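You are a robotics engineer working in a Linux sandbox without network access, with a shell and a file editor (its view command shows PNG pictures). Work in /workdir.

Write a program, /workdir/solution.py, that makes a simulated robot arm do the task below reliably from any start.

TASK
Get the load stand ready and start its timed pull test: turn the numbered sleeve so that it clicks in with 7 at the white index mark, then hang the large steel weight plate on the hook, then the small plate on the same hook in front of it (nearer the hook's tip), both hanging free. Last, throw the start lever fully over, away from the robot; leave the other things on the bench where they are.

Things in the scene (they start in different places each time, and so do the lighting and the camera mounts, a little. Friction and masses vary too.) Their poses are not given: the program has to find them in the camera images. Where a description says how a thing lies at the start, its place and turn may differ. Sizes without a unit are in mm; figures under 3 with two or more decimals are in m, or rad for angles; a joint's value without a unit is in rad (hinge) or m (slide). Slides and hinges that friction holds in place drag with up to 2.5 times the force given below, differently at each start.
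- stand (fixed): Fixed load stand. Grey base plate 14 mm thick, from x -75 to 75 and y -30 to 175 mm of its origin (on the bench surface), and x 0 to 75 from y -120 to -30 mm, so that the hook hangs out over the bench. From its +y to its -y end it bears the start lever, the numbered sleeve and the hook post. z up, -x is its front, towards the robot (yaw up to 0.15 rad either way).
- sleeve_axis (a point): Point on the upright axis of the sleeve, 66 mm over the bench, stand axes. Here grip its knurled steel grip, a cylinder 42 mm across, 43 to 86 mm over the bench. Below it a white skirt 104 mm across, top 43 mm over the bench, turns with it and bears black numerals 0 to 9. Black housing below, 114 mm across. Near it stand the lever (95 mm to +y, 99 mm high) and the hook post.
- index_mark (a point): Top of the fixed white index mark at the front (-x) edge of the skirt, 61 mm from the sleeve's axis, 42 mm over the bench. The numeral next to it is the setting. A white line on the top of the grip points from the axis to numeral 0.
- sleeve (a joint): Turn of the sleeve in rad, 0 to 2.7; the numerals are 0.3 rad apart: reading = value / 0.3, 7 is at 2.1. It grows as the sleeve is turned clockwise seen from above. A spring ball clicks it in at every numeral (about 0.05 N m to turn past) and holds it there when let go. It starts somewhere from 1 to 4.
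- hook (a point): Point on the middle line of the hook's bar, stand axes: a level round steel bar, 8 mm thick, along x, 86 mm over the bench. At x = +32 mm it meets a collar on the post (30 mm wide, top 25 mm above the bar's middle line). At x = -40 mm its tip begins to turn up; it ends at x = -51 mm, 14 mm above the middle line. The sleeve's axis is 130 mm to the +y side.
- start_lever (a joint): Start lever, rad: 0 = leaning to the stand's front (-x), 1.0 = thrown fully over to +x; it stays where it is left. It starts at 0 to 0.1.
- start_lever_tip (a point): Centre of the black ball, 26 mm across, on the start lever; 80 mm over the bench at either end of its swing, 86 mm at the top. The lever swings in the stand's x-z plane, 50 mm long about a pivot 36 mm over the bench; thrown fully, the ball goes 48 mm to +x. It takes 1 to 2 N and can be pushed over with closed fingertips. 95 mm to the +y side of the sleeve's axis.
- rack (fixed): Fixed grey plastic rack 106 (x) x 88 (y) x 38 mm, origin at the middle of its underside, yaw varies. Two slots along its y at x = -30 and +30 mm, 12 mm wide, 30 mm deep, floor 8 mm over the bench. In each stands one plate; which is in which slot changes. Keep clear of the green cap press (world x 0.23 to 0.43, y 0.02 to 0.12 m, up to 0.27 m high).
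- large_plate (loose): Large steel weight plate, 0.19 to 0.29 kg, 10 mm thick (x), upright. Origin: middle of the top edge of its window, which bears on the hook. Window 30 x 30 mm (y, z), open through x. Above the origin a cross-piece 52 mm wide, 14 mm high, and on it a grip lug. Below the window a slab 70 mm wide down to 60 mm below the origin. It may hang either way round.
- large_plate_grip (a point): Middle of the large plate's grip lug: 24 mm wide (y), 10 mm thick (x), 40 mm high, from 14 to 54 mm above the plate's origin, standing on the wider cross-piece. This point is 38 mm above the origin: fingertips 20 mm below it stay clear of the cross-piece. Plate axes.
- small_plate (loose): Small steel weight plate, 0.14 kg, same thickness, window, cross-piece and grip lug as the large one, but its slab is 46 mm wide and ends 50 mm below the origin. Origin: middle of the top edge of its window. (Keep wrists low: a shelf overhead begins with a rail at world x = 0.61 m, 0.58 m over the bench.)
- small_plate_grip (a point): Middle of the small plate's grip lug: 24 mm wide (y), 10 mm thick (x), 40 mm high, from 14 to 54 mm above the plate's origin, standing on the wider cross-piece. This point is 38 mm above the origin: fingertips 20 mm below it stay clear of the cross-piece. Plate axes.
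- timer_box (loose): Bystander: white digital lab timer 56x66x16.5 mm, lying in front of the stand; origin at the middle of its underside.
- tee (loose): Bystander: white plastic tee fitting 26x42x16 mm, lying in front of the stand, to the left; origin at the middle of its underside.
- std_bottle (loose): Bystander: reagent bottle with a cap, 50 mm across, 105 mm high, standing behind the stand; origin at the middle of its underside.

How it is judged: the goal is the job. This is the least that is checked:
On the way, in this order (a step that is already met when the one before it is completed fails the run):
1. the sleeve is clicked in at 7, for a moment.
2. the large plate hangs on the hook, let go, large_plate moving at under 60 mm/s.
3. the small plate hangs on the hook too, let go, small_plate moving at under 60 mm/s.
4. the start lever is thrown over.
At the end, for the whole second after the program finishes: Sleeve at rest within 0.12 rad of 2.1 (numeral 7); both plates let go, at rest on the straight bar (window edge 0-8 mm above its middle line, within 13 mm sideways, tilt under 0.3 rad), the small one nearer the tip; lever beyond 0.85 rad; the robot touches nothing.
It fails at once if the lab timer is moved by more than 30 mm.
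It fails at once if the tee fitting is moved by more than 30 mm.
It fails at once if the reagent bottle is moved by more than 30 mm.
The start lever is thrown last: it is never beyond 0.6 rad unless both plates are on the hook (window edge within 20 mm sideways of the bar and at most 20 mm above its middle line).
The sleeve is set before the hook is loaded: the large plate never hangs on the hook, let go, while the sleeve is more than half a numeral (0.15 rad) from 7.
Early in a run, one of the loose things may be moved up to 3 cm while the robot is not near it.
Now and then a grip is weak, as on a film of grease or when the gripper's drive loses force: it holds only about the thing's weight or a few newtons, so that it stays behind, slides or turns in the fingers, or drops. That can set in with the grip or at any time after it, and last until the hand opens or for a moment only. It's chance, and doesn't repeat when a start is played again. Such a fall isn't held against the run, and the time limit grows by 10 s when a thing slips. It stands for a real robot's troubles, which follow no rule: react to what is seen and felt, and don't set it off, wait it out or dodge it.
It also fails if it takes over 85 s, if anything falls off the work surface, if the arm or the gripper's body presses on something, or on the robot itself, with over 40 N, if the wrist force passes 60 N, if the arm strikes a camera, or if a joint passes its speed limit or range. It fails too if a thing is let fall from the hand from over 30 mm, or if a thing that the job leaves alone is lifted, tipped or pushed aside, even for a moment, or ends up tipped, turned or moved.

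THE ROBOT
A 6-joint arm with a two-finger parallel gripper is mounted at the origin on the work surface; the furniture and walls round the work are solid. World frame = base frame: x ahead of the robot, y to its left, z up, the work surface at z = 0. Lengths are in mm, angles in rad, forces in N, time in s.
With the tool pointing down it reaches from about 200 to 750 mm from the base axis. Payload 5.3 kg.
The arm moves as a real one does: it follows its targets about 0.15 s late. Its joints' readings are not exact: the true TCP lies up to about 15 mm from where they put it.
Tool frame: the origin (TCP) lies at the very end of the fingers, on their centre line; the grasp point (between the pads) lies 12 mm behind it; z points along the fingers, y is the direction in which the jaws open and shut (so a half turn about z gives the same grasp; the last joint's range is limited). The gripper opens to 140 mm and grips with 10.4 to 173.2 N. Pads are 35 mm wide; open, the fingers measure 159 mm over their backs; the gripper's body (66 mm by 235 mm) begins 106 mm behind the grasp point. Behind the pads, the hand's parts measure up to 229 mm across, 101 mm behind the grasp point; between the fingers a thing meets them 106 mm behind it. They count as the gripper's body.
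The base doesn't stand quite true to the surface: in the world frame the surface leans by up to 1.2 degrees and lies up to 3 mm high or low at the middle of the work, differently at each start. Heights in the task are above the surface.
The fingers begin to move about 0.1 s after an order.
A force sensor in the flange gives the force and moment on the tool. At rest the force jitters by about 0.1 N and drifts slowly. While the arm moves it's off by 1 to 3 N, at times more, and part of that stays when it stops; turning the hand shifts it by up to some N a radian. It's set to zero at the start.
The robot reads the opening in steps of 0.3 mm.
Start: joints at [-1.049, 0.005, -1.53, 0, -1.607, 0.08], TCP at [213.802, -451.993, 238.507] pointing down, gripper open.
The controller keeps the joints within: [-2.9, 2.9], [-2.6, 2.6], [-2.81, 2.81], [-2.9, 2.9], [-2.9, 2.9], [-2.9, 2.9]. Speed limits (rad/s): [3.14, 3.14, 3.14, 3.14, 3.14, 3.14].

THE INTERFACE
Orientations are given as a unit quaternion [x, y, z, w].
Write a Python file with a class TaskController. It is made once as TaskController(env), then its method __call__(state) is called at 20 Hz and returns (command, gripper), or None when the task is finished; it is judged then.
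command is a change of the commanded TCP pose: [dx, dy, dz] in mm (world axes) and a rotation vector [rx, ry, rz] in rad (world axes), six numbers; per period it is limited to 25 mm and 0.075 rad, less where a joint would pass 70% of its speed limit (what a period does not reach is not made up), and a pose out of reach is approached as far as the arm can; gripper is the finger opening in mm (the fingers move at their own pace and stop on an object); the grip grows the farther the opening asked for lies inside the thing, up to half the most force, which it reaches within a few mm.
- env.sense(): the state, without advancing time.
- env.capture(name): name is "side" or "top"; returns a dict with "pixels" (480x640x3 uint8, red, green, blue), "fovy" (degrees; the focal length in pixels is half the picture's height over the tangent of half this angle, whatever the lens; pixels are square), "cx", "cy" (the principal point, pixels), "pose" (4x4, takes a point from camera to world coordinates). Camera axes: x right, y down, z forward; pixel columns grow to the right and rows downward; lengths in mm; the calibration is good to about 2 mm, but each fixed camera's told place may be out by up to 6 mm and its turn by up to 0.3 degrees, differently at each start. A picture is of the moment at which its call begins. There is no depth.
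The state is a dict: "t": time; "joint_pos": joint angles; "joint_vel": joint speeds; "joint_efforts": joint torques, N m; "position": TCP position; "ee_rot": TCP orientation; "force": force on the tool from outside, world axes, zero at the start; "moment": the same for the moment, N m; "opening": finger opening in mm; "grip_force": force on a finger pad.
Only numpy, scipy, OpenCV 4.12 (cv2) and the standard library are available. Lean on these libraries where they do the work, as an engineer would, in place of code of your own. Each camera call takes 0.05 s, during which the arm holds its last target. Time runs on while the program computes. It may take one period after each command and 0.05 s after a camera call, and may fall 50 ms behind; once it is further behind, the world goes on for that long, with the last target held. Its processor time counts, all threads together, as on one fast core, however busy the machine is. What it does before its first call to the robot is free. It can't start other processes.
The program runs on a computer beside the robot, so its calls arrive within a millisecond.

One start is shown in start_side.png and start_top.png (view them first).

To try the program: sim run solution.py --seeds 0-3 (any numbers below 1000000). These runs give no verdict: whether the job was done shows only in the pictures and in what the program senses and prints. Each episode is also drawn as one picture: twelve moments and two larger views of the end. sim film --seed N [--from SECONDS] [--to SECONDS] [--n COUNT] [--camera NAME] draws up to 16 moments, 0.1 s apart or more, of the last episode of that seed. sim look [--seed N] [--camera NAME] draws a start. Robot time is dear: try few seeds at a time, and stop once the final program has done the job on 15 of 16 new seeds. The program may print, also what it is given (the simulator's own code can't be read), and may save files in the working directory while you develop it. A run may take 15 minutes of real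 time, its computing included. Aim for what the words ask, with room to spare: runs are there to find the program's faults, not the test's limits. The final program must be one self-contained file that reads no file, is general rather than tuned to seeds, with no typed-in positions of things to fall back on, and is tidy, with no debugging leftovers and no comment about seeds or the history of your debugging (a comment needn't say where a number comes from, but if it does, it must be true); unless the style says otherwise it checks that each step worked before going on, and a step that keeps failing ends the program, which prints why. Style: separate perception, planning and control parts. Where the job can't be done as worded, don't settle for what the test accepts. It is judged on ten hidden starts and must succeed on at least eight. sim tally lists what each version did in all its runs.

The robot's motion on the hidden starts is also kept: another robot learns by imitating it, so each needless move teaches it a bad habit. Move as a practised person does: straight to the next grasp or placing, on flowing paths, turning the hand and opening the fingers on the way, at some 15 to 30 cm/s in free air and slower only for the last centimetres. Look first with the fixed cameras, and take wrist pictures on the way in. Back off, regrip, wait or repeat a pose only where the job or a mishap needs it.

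View /workdir/start_side.png

View /workdir/start_top.png

```bash
cd /workdir; ls -la; sim --help; sim run --help; sim look --help; sim film --help; nproc; python3 -V
```

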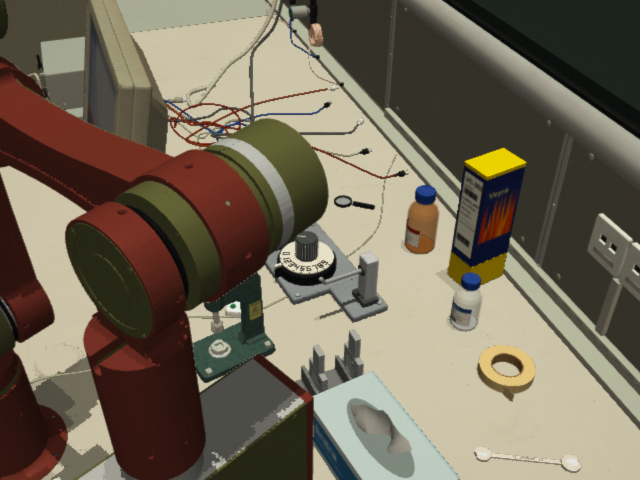

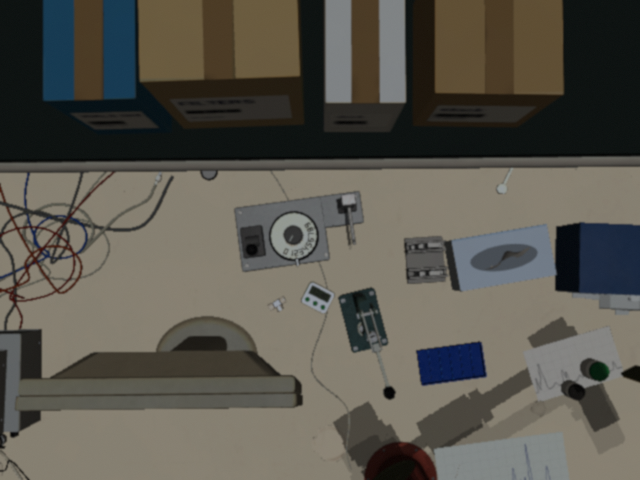

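```text
total 748
drwxr-xr-x  3 agent agent   4096 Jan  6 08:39 .
drwxr-xr-x 23 root  root    4096 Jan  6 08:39 ..
drwxr-xr-x  2 agent agent   4096 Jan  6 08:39 pics
-rw-r--r--  1 agent agent 428674 Jan  1  1970 start_side.png
-rw-r--r--  1 agent agent 319786 Jan  1  1970 start_top.png
usage: sim [-h] {run,look,film,tally} ...

positional arguments:
  {run,look,film,tally}

options:
  -h, --help            show this help message and exit
usage: sim run [-h] [--seeds SEEDS] [--film] program

positional arguments:
  program

options:
  -h, --help     show this help message and exit
  --seeds SEEDS
  --film
usage: sim look [-h] [--seed SEED] [--camera CAMERA]

options:
  -h, --help       show this help message and exit
  --seed SEED
  --camera CAMERA
usage: sim film [-h] [--seed SEED] [--from START] [--to STOP] [--n N]
                [--camera CAMERA]

options:
  -h, --help       show this help message and exit
  --seed SEED
  --from START
  --to STOP
  --n N
  --camera CAMERA
4
Python 3.13.15
```

```bash
cd /workdir; mkdir -p data; cat > grab.py <<'E'
import numpy as np, pickle, os, glob
class TaskController:
    def __init__(s, env):
        s.env=env
    def __call__(s, st):
        d={'st':st}
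        for n in ('top','side'):
            d[n]=s.env.capture(n)
        d['top2']=s.env.capture('top')
        k=len(glob.glob('/workdir/data/g*.pkl'))
        pickle.dump(d,open('/workdir/data/g%02d.pkl'%k,'wb'))
        np.set_printoptions(precision=4,suppress=True)
        print(k,st)
        for n in ('top','side'):
            print({a:b for a,b in d[n].items() if a!='pixels'})
        return None
E
time sim run grab.py --seeds 0-1; ls -la data pics; sim tally
```

```text
seed 0: ran (1.45 s)
  peaks (forces smoothed over 0.04 s; joint_speed as a share of its limit): {'wrist_N': 0.06, 'joint_speed': 0.0}
  printed:
    0 {'t': 0.0, 'joint_pos': array([-1.0488,  0.0056, -1.5302,  0.0002, -1.6067,  0.0801]), 'joint_vel': array([ 0.0009, -0.0005, -0.0017, -0.0008, -0.0016,  0.0003]), 'joint_efforts': array([ -0.1585, -28.4168,  28.3092,  -2.2321,  -0.0788,   0.011 ]), 'position': array([ 213.7344, -451.7455,  238.0568]), 'ee_rot': array([ 0.8449, -0.535 , -0.0004, -0.0003]), 'force': array([0., 0., 0.]), 'moment': array([-0.    , -0.0005,  0.0003]), 'grip_force': 0.0, 'opening': 140.448}
    {'fovy': 43.04103508473866, 'cx': 318.43032066256654, 'cy': 228.42431208662364, 'pose': array([[   0.0027,   -0.9968,    0.0793,  475.5254],
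           [  -1.    ,   -0.0019,    0.0096,  175.6682],
           [  -0.0094,   -0.0793,   -0.9968, 1402.9216],
           [   0.    ,    0.    ,    0.    ,    1.    ]])}
    {'fovy': 36.543134875070294, 'cx': 314.3816139213835, 'cy': 246.54626840759627, 'pose': array([[   0.9209,   -0.258 ,    0.292 ,  178.8057],
           [  -0.389 ,   -0.5622,    0.7298, -793.8414],
           [  -0.0242,   -0.7857,   -0.6181,  901.5107],
           [   0.    ,    0.    ,    0.    ,    1.    ]])}
seed 1: ran (1.45 s)
  peaks (forces smoothed over 0.04 s; joint_speed as a share of its limit): {'wrist_N': 0.08, 'joint_speed': 0.0}
  printed:
    1 {'t': 0.0, 'joint_pos': array([-1.0488,  0.0056, -1.5302,  0.0001, -1.6067,  0.0802]), 'joint_vel': array([-0.0003,  0.0004, -0.0017, -0.0002,  0.0022,  0.0011]), 'joint_efforts': array([  0.449 , -28.5506,  34.2902,  -2.0498,  -0.0655,   0.0257]), 'position': array([ 213.7213, -451.7408,  238.0271]), 'ee_rot': array([ 0.8449, -0.535 , -0.0004, -0.0003]), 'force': array([0., 0., 0.]), 'moment': array([0.0055, 0.0037, 0.0021]), 'grip_force': 0.0, 'opening': 140.448}
    {'fovy': 43.04103508473866, 'cx': 318.43032066256654, 'cy': 228.42431208662364, 'pose': array([[  -0.0192,   -0.9991,    0.0386,  497.938 ],
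           [  -0.9998,    0.0189,   -0.0077,  182.1234],
           [   0.007 ,   -0.0387,   -0.9992, 1396.8507],
           [   0.    ,    0.    ,    0.    ,    1.    ]])}
    {'fovy': 36.543134875070294, 'cx': 314.3816139213835, 'cy': 246.54626840759627, 'pose': array([[   0.9275,   -0.2616,    0.267 ,  211.588 ],
           [  -0.373 ,   -0.6027,    0.7054, -777.7291],
           [  -0.0237,   -0.7539,   -0.6566,  939.5698],
           [   0.    ,    0.    ,    0.    ,    1.    ]])}
2 run
data:
total 5416
drwxr-xr-x 2 agent agent    4096 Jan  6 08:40 .
drwxr-xr-x 4 agent agent    4096 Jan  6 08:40 ..
-rw-r--r-- 1 agent agent 2766346 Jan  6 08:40 g00.pkl
-rw-r--r-- 1 agent agent 2766346 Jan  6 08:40 g01.pkl

pics:
total 8
drwxr-xr-x 2 agent agent 4096 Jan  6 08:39 .
drwxr-xr-x 4 agent agent 4096 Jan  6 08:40 ..
version 1, grab.py: 2 runs, on seeds 0-1; peak wrist force 0 N, highest fall 0 mm, largest shift of a thing to be left alone 0 mm
The program as it stands hasn't run.

real	0m5.815s
user	0m0.031s
sys	0m0.000s
```

```bash
cd /workdir; sed -i 's/^        print(k,st)/        print(k)/; /for n in (.top.,.side.):$/{x;s/^/x/;/xx/{x;N;d};x}' grab.py; cat grab.py; sim run grab.py --seeds 2-11 | grep -v peaks; sim look --seed 0; ls pics; python3 -c "import matplotlib; print(1)"; python3 -c "import mujoco"; pip list 2>/dev/null
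```

```text
import numpy as np, pickle, os, glob
class TaskController:
    def __init__(s, env):
        s.env=env
    def __call__(s, st):
        d={'st':st}
        for n in ('top','side'):
            d[n]=s.env.capture(n)
        d['top2']=s.env.capture('top')
        k=len(glob.glob('/workdir/data/g*.pkl'))
        pickle.dump(d,open('/workdir/data/g%02d.pkl'%k,'wb'))
        np.set_printoptions(precision=4,suppress=True)
        print(k)
        return None
seed 2: ran (1.45 s)
  printed:
    3
seed 3: ran (1.45 s)
  printed:
    2
seed 4: ran (1.45 s)
  printed:
    5
seed 5: ran (1.45 s)
  printed:
    4
seed 6: ran (1.45 s)
  printed:
    6
seed 7: ran (1.45 s)
  printed:
    7
seed 8: ran (1.45 s)
  printed:
    9
seed 9: ran (1.45 s)
  printed:
    8
seed 10: ran (1.45 s)
  printed:
    10
seed 11: ran (1.45 s)
  printed:
    11
10 run
picture: /workdir/pics/look_1.png
look_1.png
Traceback (most recent call last):
  File "<string>", line 1, in <module>
    import matplotlib; print(1)
    ^^^^^^^^^^^^^^^^^
ModuleNotFoundError: No module named 'matplotlib'
```

```bash
cd /workdir; cd data; for p in "02 03" "04 05" "08 09"; do set -- $p; mv g$1.pkl t; mv g$2.pkl g$1.pkl; mv t g$2.pkl; done; cd ..; cat > util.py <<'E'
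import numpy as np, pickle, cv2
def load(k): return pickle.load(open('/workdir/data/g%02d.pkl'%k,'rb'))
def save(n,im): cv2.imwrite('/workdir/pics/'+n+'.png',im[...,::-1] if im.ndim==3 else im)
def grid(ims,c):
    ims=list(ims)
    while len(ims)%c: ims.append(ims[0]*0)
    return np.vstack([np.hstack(ims[i:i+c]) for i in range(0,len(ims),c)])
def proj(c,P):
    P=np.asarray(P,float);T=c['pose'];q=(P-T[:3,3])@T[:3,:3];f=240/np.tan(np.radians(c['fovy'])/2)
    return np.stack([c['cx']+f*q[...,0]/q[...,2],c['cy']+f*q[...,1]/q[...,2]],-1)
def back(c,uv,z):
    T=c['pose'];f=240/np.tan(np.radians(c['fovy'])/2)
    d=T[:3,:3]@np.array([(uv[0]-c['cx'])/f,(uv[1]-c['cy'])/f,1]);return T[:3,3]+d*(z-T[2,3])/d[2]
E
python3 -c "
from util import *
D=[load(k) for k in range(12)]
save('tops',grid([d['top']['pixels'] for d in D],3))
save('sides',grid([d['side']['pixels'] for d in D],3))
"
```

View /workdir/pics/tops.png

View /workdir/pics/sides.png

View /workdir/pics/look_1.png

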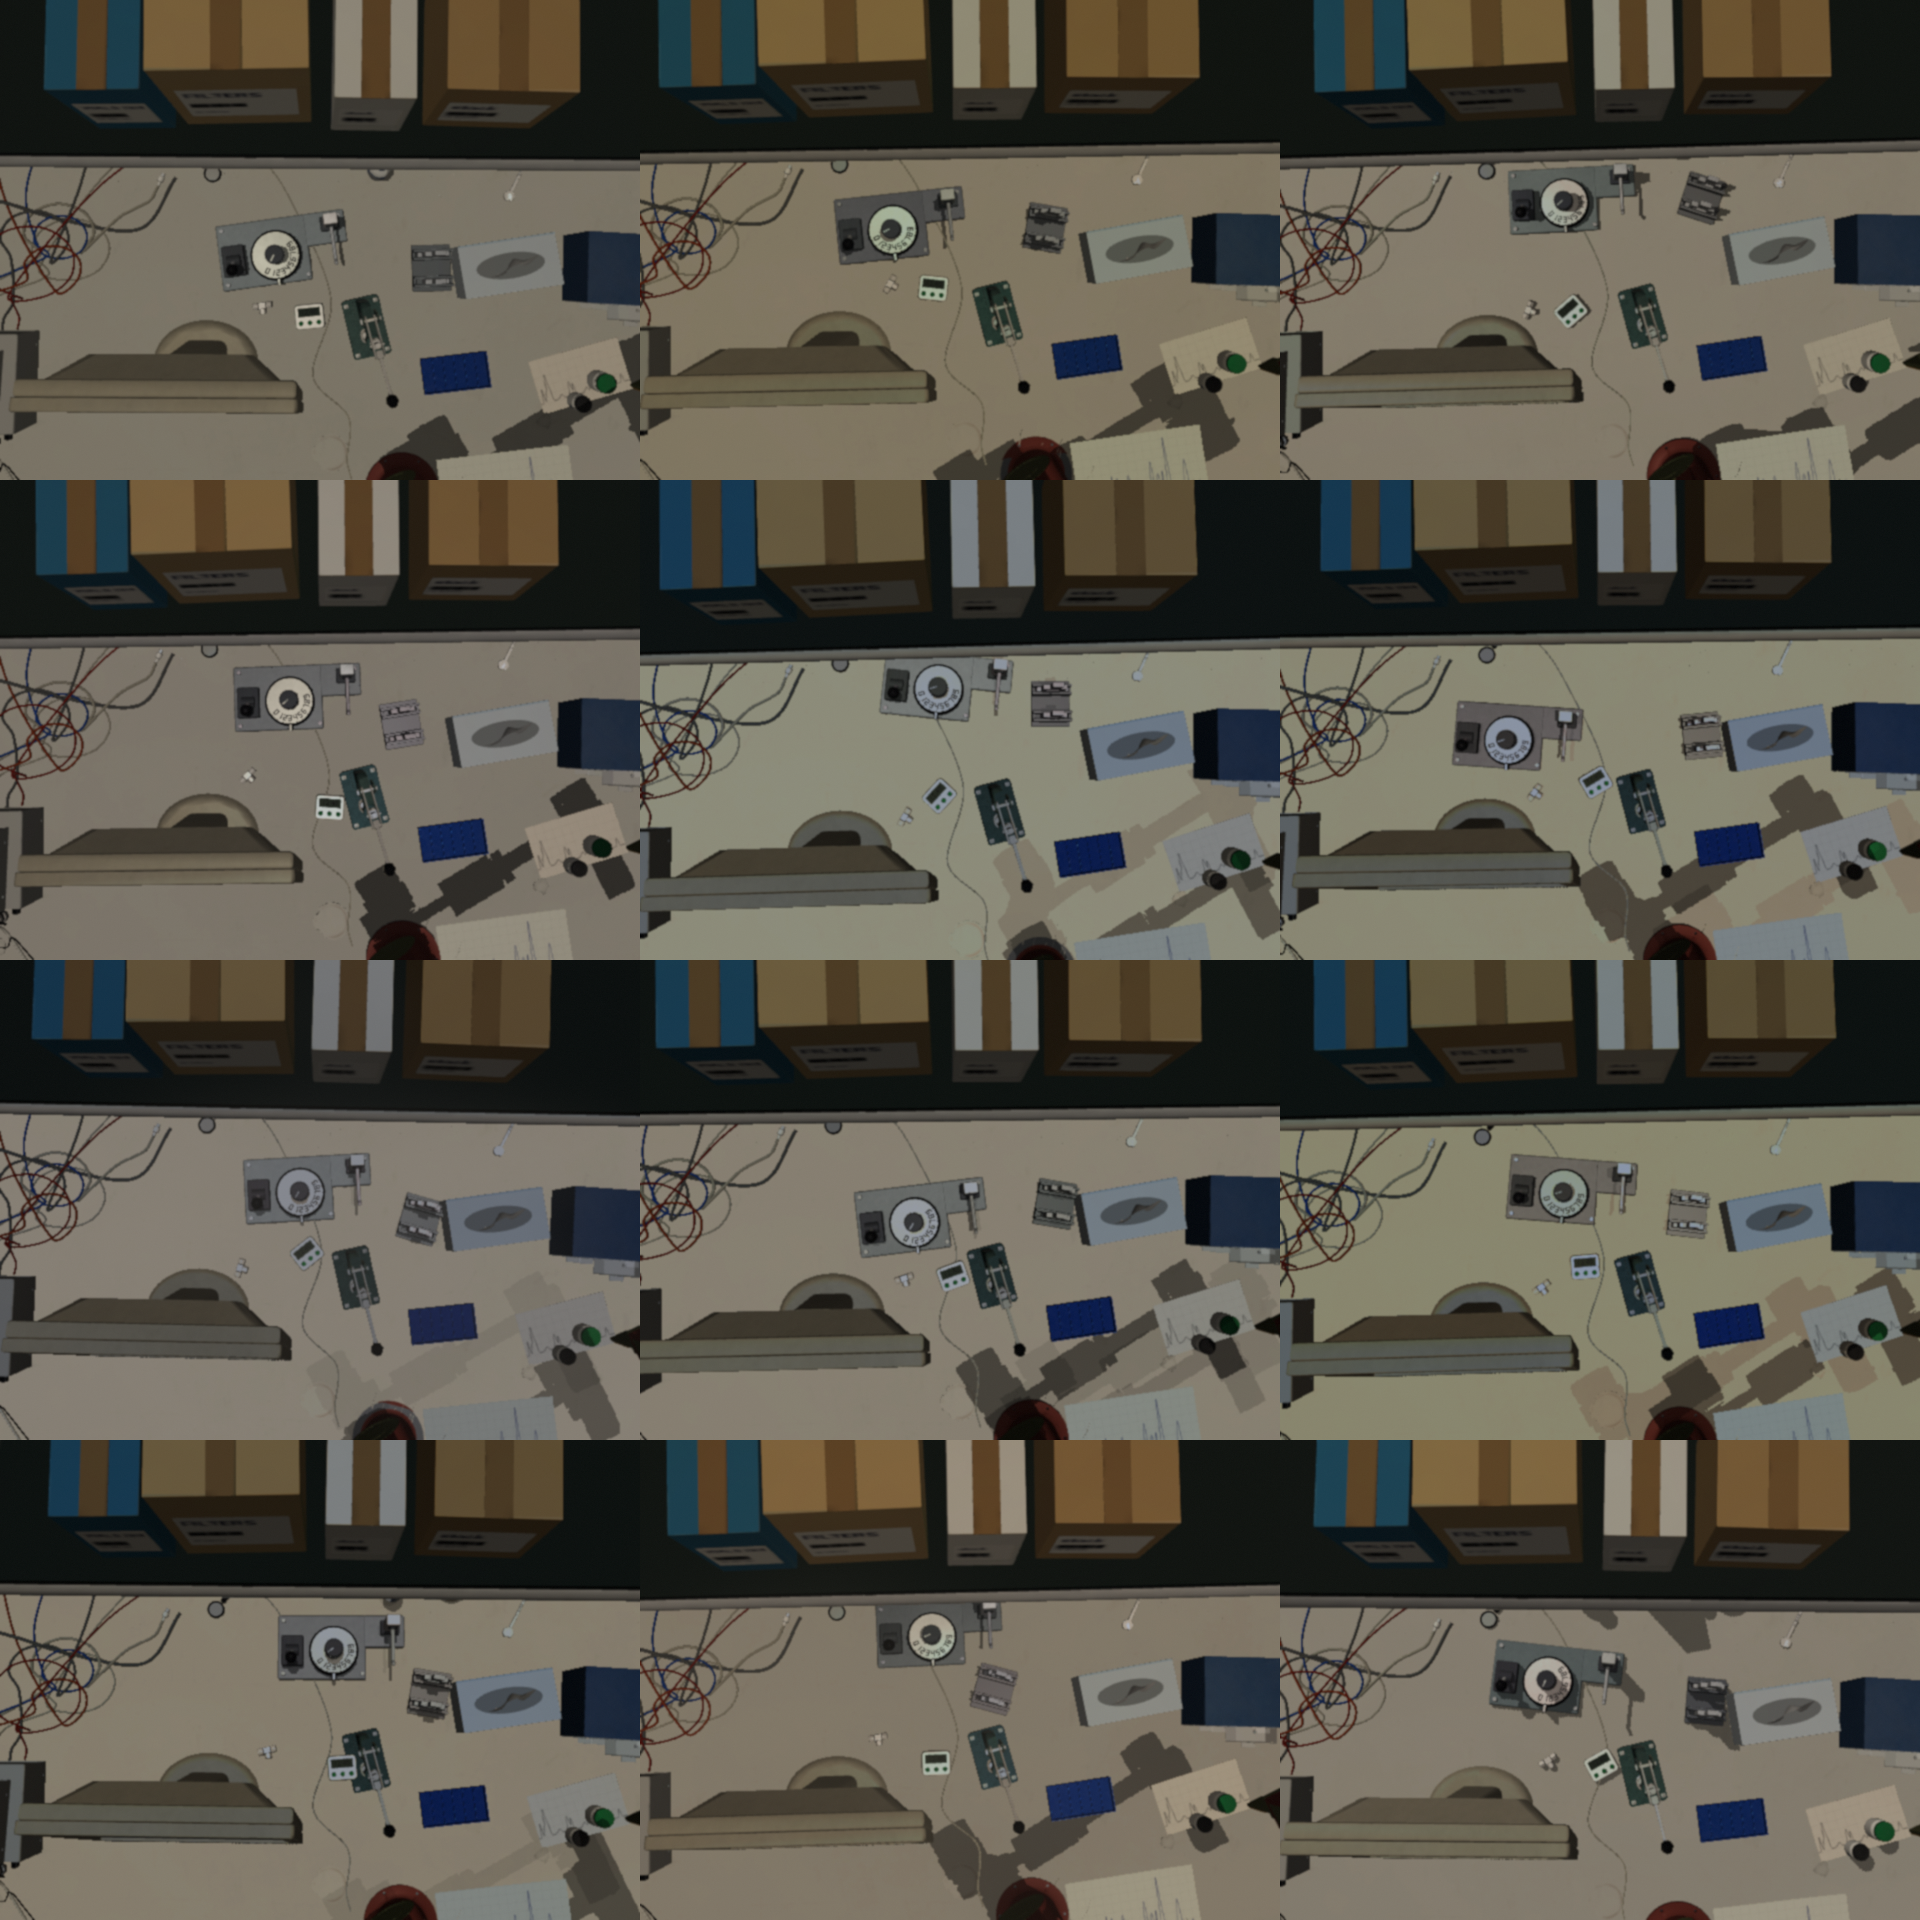

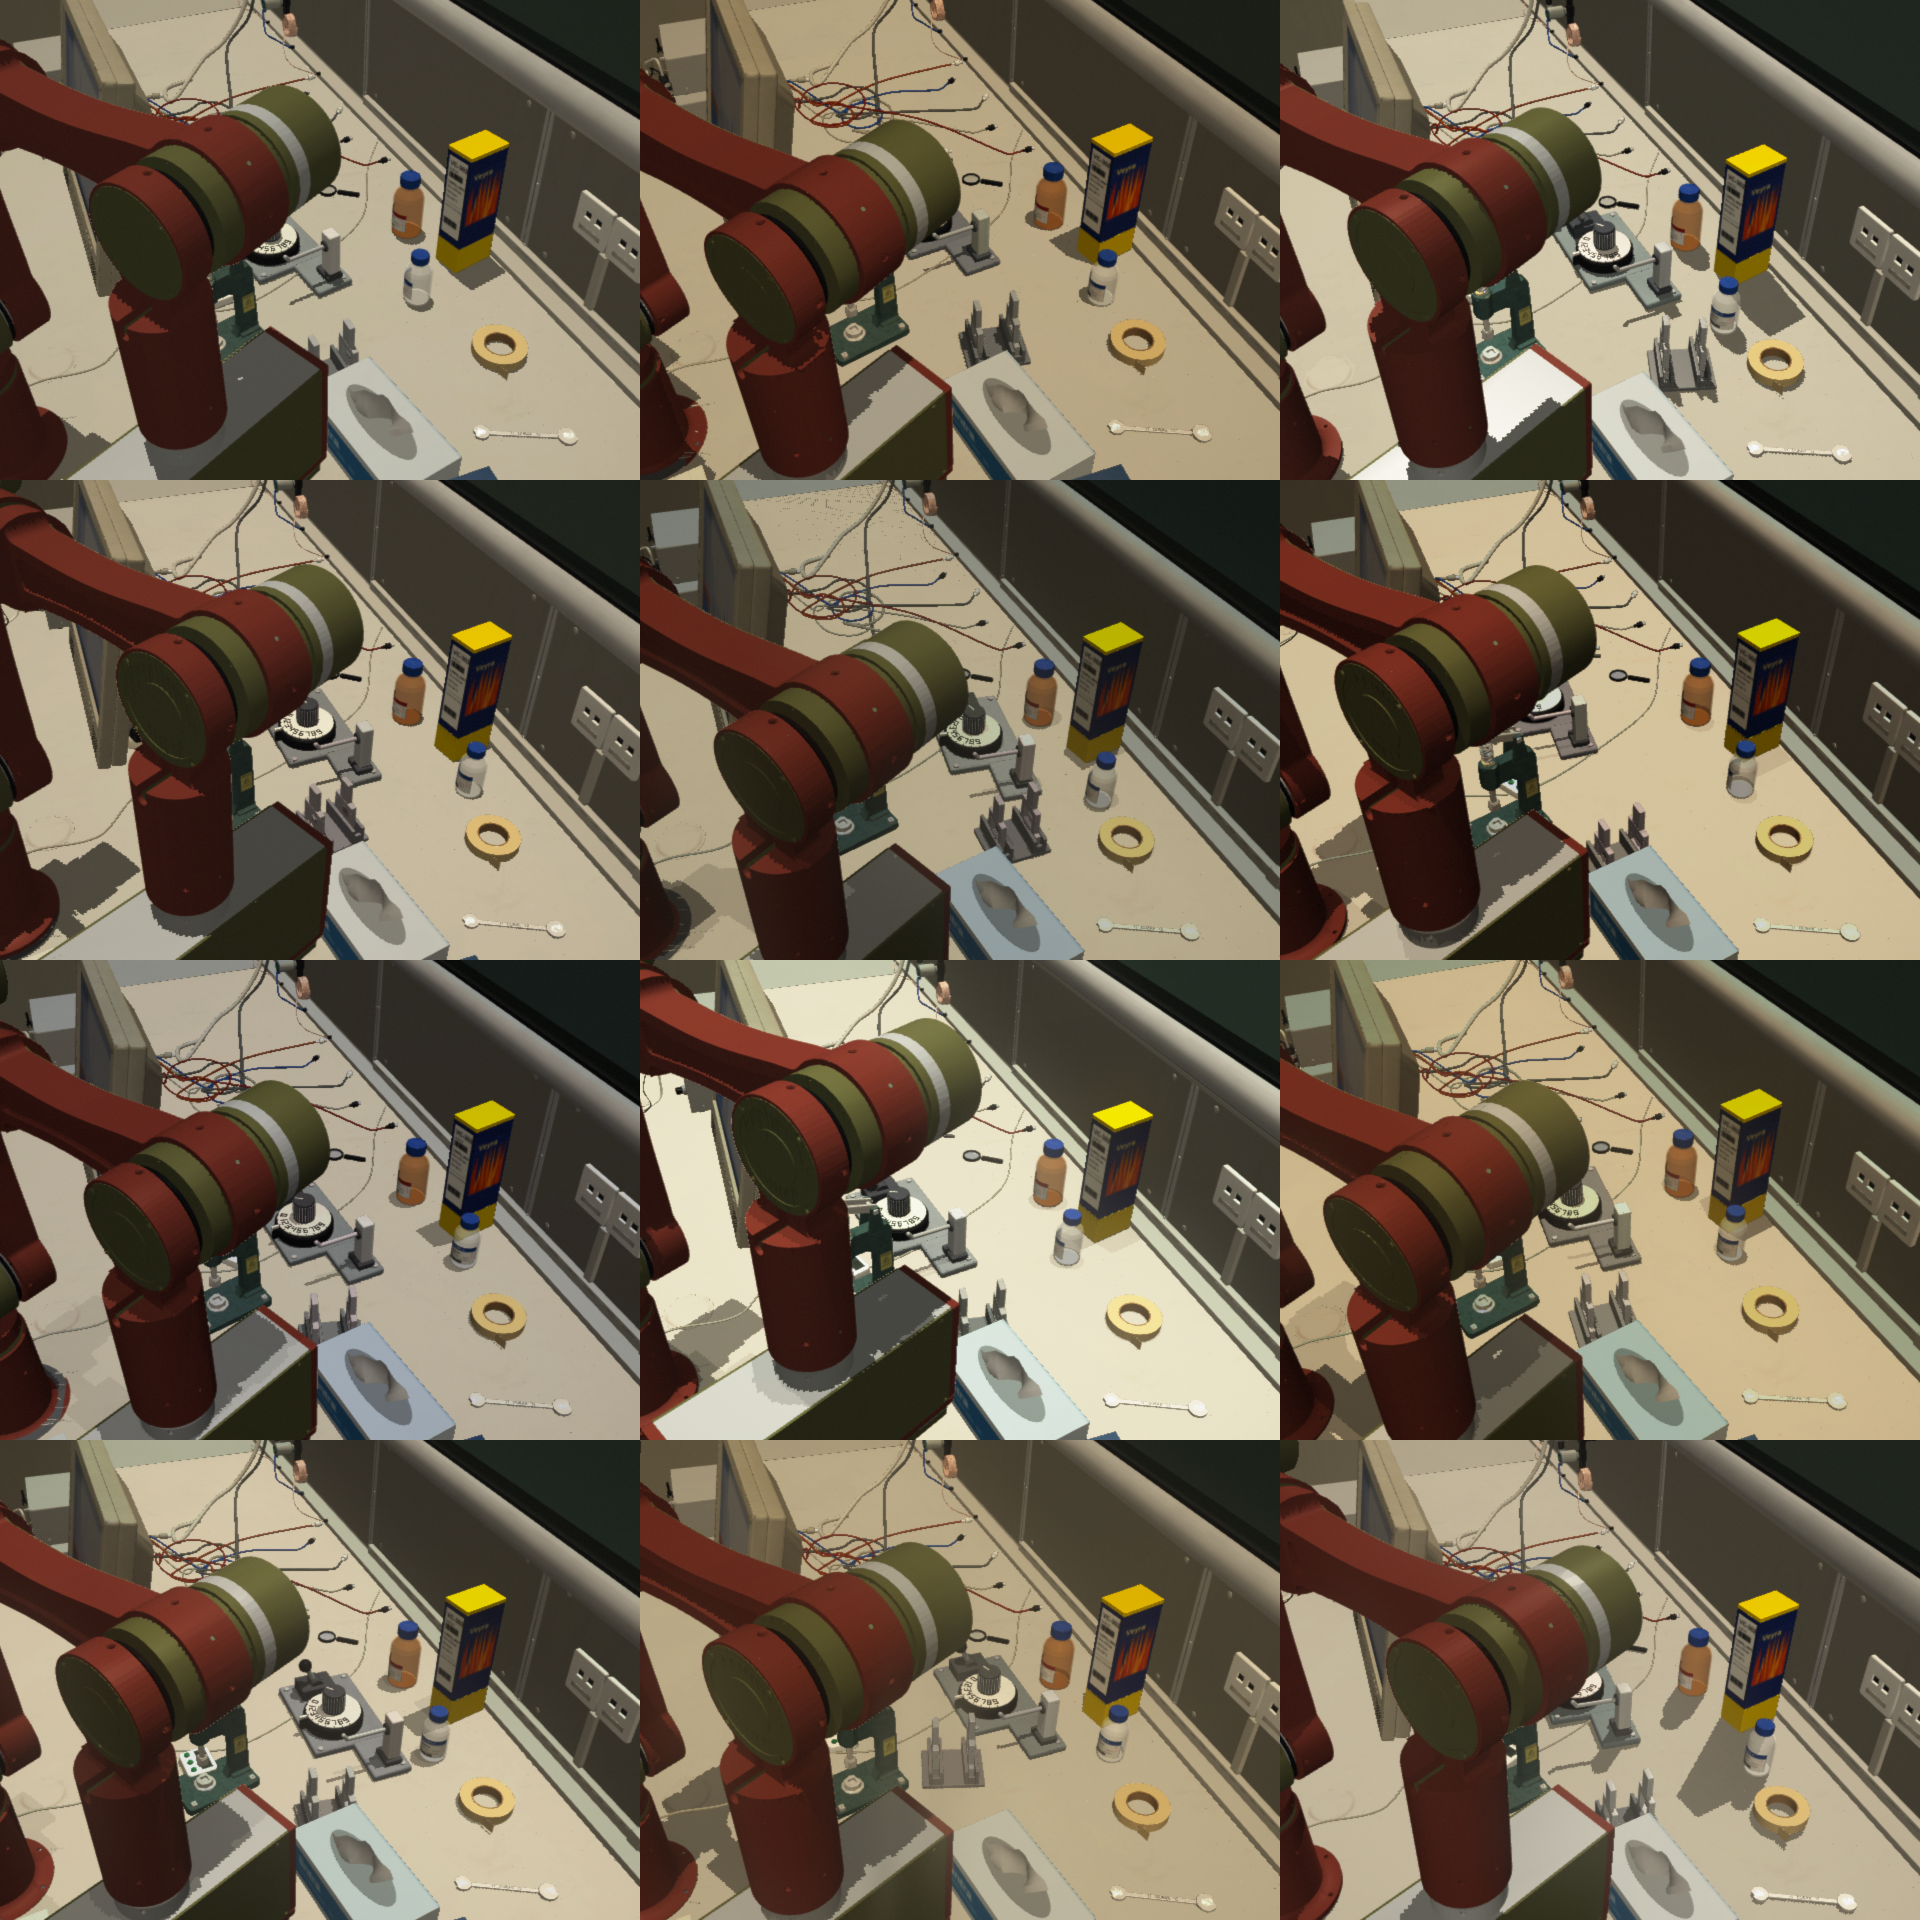

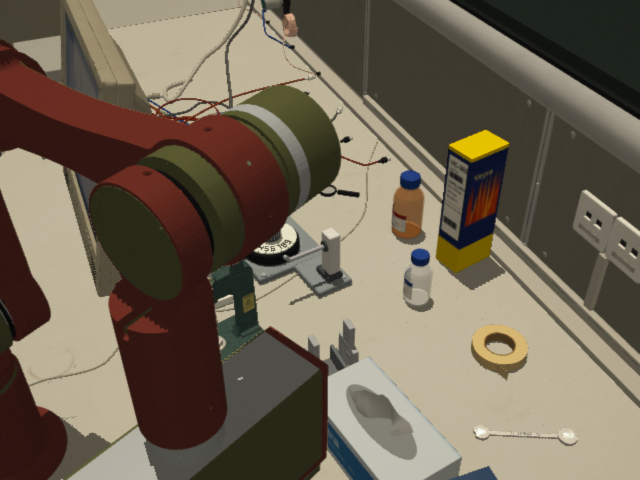

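```bash
cd /workdir; python3 -c "
from util import *
D=[load(k) for k in range(12)]
def z(im,x,y,w,h,s): return cv2.resize(im[y:y+h,x:x+w],None,fx=s,fy=s,interpolation=cv2.INTER_CUBIC)
save('a',grid([np.clip(z(D[k]['top']['pixels'],200,150,280,160,3.5)*1.6,0,255).astype(np.uint8) for k in (0,1,2,4,7,10,11,3)],2))
save('b',grid([z(D[k]['side']['pixels'],260,200,190,200,5) for k in (2,9,10,3)],2))
d=D[0];print((d['top']['pixels'].astype(float)-d['top2']['pixels']).std())
"
```

View /workdir/pics/a.png

View /workdir/pics/b.png

```text
0.9016463123488655
```

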